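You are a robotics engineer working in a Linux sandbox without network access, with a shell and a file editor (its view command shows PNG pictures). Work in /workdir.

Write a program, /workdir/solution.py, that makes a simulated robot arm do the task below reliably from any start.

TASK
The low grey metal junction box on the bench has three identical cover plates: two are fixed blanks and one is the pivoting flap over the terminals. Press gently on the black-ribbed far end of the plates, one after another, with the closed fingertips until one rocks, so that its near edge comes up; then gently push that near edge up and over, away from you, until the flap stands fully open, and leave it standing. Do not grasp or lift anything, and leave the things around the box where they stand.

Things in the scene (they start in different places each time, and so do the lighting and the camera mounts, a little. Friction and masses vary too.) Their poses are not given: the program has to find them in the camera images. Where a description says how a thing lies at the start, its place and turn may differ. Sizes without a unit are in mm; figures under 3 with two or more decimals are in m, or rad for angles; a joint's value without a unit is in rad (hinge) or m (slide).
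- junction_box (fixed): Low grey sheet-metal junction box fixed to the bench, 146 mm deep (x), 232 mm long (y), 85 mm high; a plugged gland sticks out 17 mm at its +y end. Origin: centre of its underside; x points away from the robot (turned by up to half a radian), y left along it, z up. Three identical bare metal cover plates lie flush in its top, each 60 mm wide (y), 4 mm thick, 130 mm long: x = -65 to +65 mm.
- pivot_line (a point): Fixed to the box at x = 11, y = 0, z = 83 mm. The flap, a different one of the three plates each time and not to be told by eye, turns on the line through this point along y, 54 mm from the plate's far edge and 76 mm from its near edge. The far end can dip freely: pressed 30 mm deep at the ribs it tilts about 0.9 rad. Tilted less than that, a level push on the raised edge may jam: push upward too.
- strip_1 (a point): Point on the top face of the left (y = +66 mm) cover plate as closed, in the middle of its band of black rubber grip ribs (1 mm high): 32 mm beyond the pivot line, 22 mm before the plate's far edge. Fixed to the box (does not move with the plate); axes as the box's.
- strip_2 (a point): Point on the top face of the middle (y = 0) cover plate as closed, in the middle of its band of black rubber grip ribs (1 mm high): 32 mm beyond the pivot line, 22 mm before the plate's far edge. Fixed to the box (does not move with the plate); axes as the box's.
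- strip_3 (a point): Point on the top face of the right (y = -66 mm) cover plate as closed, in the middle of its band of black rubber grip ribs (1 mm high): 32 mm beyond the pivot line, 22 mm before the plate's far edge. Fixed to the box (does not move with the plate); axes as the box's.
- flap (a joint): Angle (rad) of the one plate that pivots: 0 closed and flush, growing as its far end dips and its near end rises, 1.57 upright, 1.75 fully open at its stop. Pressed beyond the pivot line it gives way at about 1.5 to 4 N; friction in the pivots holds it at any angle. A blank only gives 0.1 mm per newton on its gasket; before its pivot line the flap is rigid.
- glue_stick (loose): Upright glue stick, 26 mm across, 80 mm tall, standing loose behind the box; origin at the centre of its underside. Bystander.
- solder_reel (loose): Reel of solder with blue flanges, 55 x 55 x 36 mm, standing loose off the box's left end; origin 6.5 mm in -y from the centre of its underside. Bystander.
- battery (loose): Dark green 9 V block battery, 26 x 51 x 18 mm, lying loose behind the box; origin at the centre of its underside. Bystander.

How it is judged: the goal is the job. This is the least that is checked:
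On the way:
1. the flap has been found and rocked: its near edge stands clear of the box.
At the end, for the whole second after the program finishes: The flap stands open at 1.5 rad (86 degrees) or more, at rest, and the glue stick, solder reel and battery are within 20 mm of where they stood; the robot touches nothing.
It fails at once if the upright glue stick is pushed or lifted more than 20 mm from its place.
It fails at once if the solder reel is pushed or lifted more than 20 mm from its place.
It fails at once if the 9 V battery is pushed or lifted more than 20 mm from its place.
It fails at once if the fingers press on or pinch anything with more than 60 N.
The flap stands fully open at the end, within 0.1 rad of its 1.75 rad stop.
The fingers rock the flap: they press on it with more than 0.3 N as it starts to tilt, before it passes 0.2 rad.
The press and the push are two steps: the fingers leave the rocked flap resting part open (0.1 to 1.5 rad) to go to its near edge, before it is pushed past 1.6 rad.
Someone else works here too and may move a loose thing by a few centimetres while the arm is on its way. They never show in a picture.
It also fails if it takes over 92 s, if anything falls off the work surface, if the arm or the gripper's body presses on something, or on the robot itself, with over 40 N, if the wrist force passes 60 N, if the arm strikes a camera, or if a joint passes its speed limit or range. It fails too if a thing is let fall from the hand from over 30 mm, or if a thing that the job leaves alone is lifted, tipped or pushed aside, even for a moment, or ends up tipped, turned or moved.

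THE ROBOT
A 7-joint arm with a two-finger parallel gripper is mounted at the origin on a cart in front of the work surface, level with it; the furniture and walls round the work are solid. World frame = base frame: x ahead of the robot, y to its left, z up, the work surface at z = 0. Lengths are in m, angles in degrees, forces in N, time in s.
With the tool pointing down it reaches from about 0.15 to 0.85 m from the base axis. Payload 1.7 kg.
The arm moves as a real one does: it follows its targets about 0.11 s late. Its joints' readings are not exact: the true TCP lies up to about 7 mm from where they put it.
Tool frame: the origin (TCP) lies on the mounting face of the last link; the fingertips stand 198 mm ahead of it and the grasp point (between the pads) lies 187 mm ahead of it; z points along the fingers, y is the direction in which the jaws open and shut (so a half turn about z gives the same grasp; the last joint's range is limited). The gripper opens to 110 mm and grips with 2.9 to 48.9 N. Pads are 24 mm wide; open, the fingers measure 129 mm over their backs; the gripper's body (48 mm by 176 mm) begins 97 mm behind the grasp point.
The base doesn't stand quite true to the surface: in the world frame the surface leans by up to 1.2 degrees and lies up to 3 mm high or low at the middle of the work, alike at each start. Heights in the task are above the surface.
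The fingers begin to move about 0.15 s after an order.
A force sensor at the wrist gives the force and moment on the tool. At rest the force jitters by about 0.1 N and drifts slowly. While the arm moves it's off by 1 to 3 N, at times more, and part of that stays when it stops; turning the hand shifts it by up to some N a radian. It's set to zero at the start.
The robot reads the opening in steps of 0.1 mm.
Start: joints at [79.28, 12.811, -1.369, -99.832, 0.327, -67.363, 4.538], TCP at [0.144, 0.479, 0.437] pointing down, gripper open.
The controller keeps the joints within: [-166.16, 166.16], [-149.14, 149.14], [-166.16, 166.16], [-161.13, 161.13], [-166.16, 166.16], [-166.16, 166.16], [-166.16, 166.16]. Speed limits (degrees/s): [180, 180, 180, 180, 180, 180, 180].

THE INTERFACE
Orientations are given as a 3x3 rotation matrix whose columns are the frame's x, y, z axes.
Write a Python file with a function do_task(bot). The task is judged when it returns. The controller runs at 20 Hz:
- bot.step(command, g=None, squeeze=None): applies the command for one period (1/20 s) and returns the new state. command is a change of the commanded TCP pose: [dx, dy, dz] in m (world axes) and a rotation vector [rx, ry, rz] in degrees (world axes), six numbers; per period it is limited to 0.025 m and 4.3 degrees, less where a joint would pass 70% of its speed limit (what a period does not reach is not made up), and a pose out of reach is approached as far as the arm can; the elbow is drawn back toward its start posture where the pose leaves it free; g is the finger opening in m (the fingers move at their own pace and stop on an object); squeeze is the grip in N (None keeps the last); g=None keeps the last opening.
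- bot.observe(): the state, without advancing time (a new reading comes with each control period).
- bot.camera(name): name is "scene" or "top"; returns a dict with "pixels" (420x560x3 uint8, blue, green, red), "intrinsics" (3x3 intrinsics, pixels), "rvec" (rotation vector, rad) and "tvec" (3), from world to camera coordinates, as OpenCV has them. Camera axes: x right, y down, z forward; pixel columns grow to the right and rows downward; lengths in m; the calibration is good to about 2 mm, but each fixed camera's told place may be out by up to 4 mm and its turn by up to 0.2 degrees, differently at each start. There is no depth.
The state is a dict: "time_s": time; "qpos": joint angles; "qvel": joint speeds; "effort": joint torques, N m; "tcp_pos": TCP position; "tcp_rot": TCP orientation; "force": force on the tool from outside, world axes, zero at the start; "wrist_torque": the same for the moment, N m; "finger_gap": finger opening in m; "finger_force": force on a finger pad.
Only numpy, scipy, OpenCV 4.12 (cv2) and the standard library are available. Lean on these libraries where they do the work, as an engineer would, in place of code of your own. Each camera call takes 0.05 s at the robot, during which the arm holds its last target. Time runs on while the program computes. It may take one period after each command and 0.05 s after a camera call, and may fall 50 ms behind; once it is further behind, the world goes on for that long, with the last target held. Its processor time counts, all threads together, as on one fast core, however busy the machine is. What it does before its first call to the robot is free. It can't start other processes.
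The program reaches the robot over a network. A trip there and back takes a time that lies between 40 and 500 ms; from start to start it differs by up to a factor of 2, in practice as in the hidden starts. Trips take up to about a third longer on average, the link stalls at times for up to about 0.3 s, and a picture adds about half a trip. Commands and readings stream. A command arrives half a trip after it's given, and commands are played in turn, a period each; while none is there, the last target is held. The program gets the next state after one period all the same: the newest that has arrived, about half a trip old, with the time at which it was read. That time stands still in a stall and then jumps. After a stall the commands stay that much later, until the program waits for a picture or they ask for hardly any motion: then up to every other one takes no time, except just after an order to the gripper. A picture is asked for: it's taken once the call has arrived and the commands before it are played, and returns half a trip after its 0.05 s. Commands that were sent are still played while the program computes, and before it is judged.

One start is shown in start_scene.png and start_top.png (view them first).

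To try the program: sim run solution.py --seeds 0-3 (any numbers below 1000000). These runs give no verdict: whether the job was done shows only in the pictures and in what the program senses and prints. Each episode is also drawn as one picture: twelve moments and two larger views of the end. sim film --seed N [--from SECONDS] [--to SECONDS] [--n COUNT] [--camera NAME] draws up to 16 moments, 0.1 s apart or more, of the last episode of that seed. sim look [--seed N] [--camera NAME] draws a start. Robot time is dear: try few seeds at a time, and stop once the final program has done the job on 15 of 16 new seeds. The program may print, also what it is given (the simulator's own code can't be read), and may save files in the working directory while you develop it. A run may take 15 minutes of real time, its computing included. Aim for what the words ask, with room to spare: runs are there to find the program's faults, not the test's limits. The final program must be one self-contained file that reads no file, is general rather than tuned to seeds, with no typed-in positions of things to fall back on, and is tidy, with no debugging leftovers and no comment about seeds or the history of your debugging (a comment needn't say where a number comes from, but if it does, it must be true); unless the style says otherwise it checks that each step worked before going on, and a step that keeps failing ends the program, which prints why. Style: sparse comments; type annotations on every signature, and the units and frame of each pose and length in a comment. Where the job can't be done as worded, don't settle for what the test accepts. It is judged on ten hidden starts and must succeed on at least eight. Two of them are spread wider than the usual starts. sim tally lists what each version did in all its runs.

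View /workdir/start_scene.png

View /workdir/start_top.png

```bash
cd /workdir; ls -la; sim --help; sim run --help; sim look --help; sim film --help; python3 -V; nproc
```

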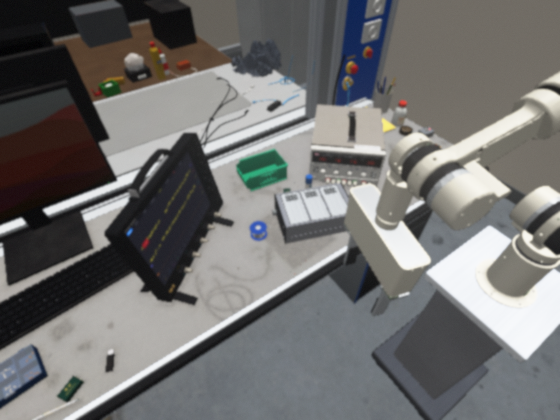

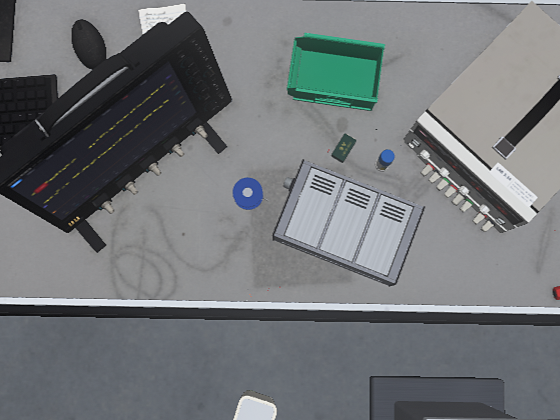

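```text
total 616
drwxr-xr-x  3 agent agent   4096 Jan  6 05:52 .
drwxr-xr-x 23 root  root    4096 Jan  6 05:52 ..
drwxr-xr-x  2 agent agent   4096 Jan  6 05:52 pics
-rw-r--r--  1 agent agent 326457 Jan  1  1970 start_scene.png
-rw-r--r--  1 agent agent 290707 Jan  1  1970 start_top.png
usage: sim [-h] {run,look,film,tally} ...

positional arguments:
  {run,look,film,tally}

options:
  -h, --help            show this help message and exit
usage: sim run [-h] [--seeds SEEDS] [--film] program

positional arguments:
  program

options:
  -h, --help     show this help message and exit
  --seeds SEEDS
  --film
usage: sim look [-h] [--seed SEED] [--camera CAMERA]

options:
  -h, --help       show this help message and exit
  --seed SEED
  --camera CAMERA
usage: sim film [-h] [--seed SEED] [--from START] [--to STOP] [--n N]
                [--camera CAMERA]

options:
  -h, --help       show this help message and exit
  --seed SEED
  --from START
  --to STOP
  --n N
  --camera CAMERA
Python 3.13.15
4
```

```bash
cd /workdir; cat > probe.py <<'E'
import numpy as np, cv2, pickle, time, os
def do_task(bot):
    s=bot.observe(); 
    d={n:bot.camera(n) for n in ('top','scene')}
    d['s']=s
    i=0
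    while os.path.exists(f'data/d{i}.pkl'): i+=1
    pickle.dump(d,open(f'data/d{i}.pkl','wb'))
    print(i,s)
    for n in ('top','scene'):
        R=cv2.Rodrigues(np.array(d[n]['rvec']))[0]; print(n,d[n]['intrinsics'],-R.T@d[n]['tvec'],R)
    print(bot.observe()['time_s'])
E
mkdir -p data; sim run probe.py --seeds 0-1; sim look --seed 2 --camera top; ls pics data; python3 -c "import cv2,scipy,matplotlib"
```

```text
seed 0: ran (2.7 s)
  peaks (forces smoothed over 0.04 s; joint_speed as a share of its limit): {'wrist_N': 0.02, 'joint_speed': 0.0}
  printed:
    1 {'time_s': 0.0, 'qpos': array([ 79.27959529,  12.81165969,  -1.36581835, -99.83510995,
             0.33236953, -67.36716353,   4.53859925]), 'qvel': array([-0.05262189, -0.03917915, -0.06900708, -0.01320308,  0.02141784,
            0.10040115, -0.01121011]), 'effort': array([ 4.91874639e-02, -2.15308543e+01, -7.72547186e-01,  1.17472319e+01,
           -4.70237739e-01,  1.27650931e-02,  1.32495402e-02]), 'tcp_pos': array([0.14381163, 0.47884622, 0.43694025]), 'tcp_rot': array([[ 2.87674616e-01,  9.57728200e-01, -1.03860299e-04],
           [ 9.57728188e-01, -2.87674630e-01, -1.57553739e-04],
           [-1.80771632e-04, -5.41457247e-05, -9.99999982e-01]]), 'force': array([0., 0., 0.]), 'wrist_torque': array([-0.00355897, -0.00230207, -0.00535326]), 'finger_force': 0.0, 'finger_gap': 0.11028500000000001}
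    top [[744.20654039   0.         285.95483054]
     [  0.         744.20654039 206.45472988]
     [  0.           0.           1.        ]] [0.35624816 0.42325014 1.38029981] [[ 0.00407868 -0.99989085 -0.01420014]
     [-0.98997595 -0.00203265 -0.1412214 ]
     [ 0.14117712  0.0146338  -0.98987619]]
    scene [[325.28397333   0.         278.75150791]
     [  0.         325.28397333 209.96557833]
     [  0.           0.           1.        ]] [-0.03520581  0.77118209  0.82025205] [[-0.58112244 -0.81309336 -0.03429123]
     [-0.59843748  0.45550268 -0.65908261]
     [ 0.55151544 -0.36248654 -0.75128838]]
    1.2
seed 1: ran (2.04 s)
  peaks (forces smoothed over 0.04 s; joint_speed as a share of its limit): {'wrist_N': 0.02, 'joint_speed': 0.0}
  printed:
    0 {'time_s': 0.0, 'qpos': array([ 79.28009381,  12.81211656,  -1.36651358, -99.83560617,
             0.33251036, -67.36584491,   4.53761389]), 'qvel': array([-0.04446742, -0.01846972,  0.03738381,  0.03503836,  0.02841769,
            0.05807308,  0.00476598]), 'effort': array([ 5.11182149e-02, -2.15164877e+01, -7.65640627e-01,  1.17643337e+01,
           -4.57440136e-01,  1.82828821e-02,  1.30245975e-02]), 'tcp_pos': array([0.14381258, 0.4788469 , 0.43693312]), 'tcp_rot': array([[ 2.87662096e-01,  9.57731961e-01, -1.01870409e-04],
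           [ 9.57731950e-01, -2.87662109e-01, -1.51383626e-04],
           [-1.74289194e-04, -5.40172147e-05, -9.99999983e-01]]), 'force': array([0., 0., 0.]), 'wrist_torque': array([ 0.00528265, -0.01208645,  0.0035759 ]), 'finger_force': 0.0, 'finger_gap': 0.11028500000000001}
    top [[744.20654039   0.         285.95483054]
     [  0.         744.20654039 206.45472988]
     [  0.           0.           1.        ]] [0.358508   0.41185355 1.3772243 ] [[-0.01926496 -0.99975712 -0.0107035 ]
     [-0.99299264  0.02038086 -0.11640547]
     [ 0.11659534  0.00838595 -0.9931441 ]]
    scene [[325.28397333   0.         278.75150791]
     [  0.         325.28397333 209.96557833]
     [  0.           0.           1.        ]] [-0.01991596  0.78890472  0.82517948] [[-0.53712813 -0.84327061 -0.01969878]
     [-0.62319795  0.41247253 -0.66444769]
     [ 0.56843441 -0.34461731 -0.74707512]]
    0.6
2 run
picture: /workdir/pics/look_1.png
data:
d0.pkl
d1.pkl

pics:
look_1.png
Traceback (most recent call last):
  File "<string>", line 1, in <module>
    import cv2,scipy,matplotlib
ModuleNotFoundError: No module named 'matplotlib'
```

```bash
cd /workdir; for i in 3 4 5 6 7 8; do sim look --seed $i --camera top; done; python3 -c "
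import cv2,pickle,numpy as np
print(cv2.imread('pics/look_1.png').shape)
a=[]
for i in (0,1):
    d=pickle.load(open(f'data/d{i}.pkl','rb'))
    a.append(np.hstack([cv2.resize(d['top']['pixels'][110:320,220:480],None,fx=3,fy=3,interpolation=cv2.INTER_CUBIC),cv2.resize(d['scene']['pixels'][150:255,250:380],None,fx=6,fy=6,interpolation=cv2.INTER_CUBIC)]))
cv2.imwrite('v.png',np.vstack(a))
"
```

View /workdir/v.png

View /workdir/pics/look_1.png

```text
picture: /workdir/pics/look_2.png
picture: /workdir/pics/look_3.png
picture: /workdir/pics/look_4.png
picture: /workdir/pics/look_5.png
picture: /workdir/pics/look_6.png
picture: /workdir/pics/look_7.png
(420, 560, 3)
```

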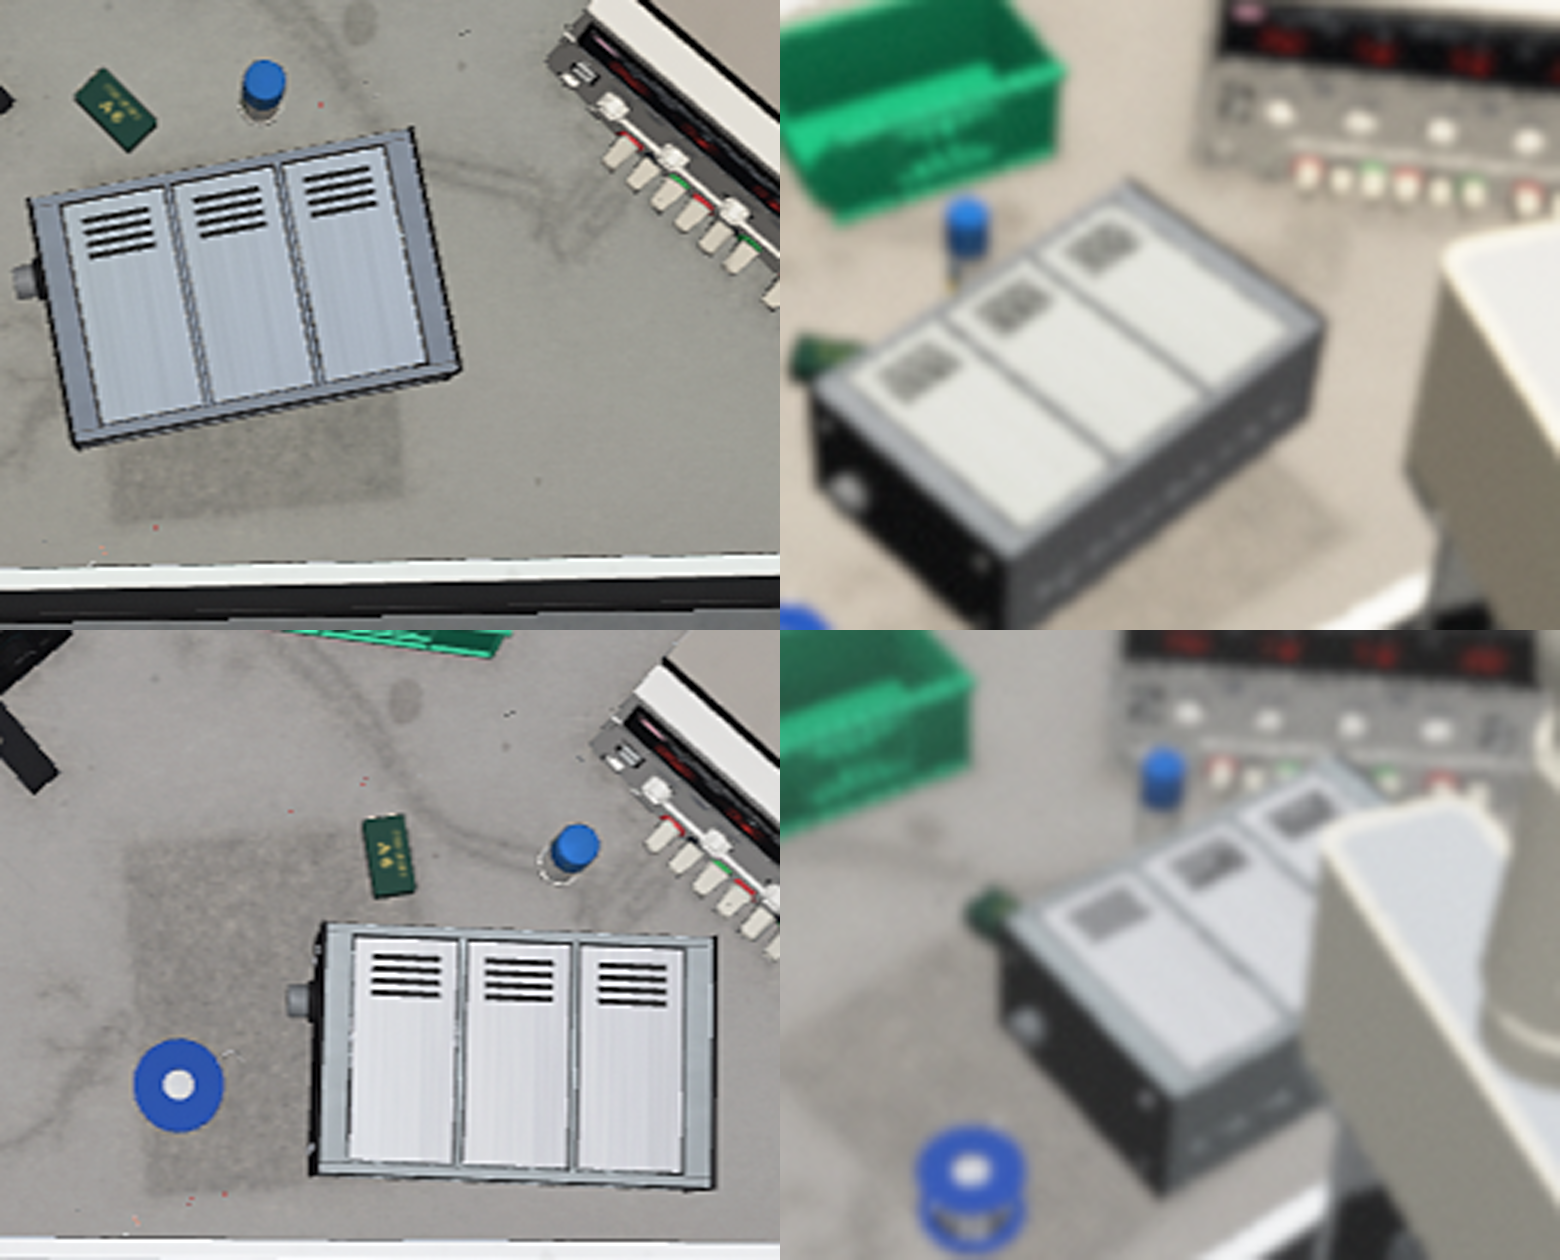

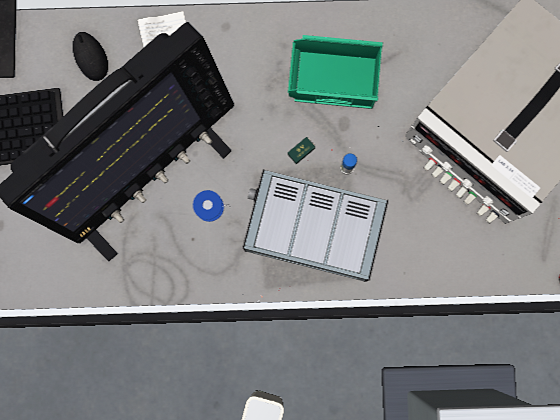

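```bash
cd /workdir; python3 -c "
import cv2,numpy as np
a=[cv2.imread(f'pics/look_{i}.png') for i in range(2,8)]
cv2.imwrite('v.png',np.vstack([np.hstack(a[:3]),np.hstack(a[3:])]))
"
```

View /workdir/v.png

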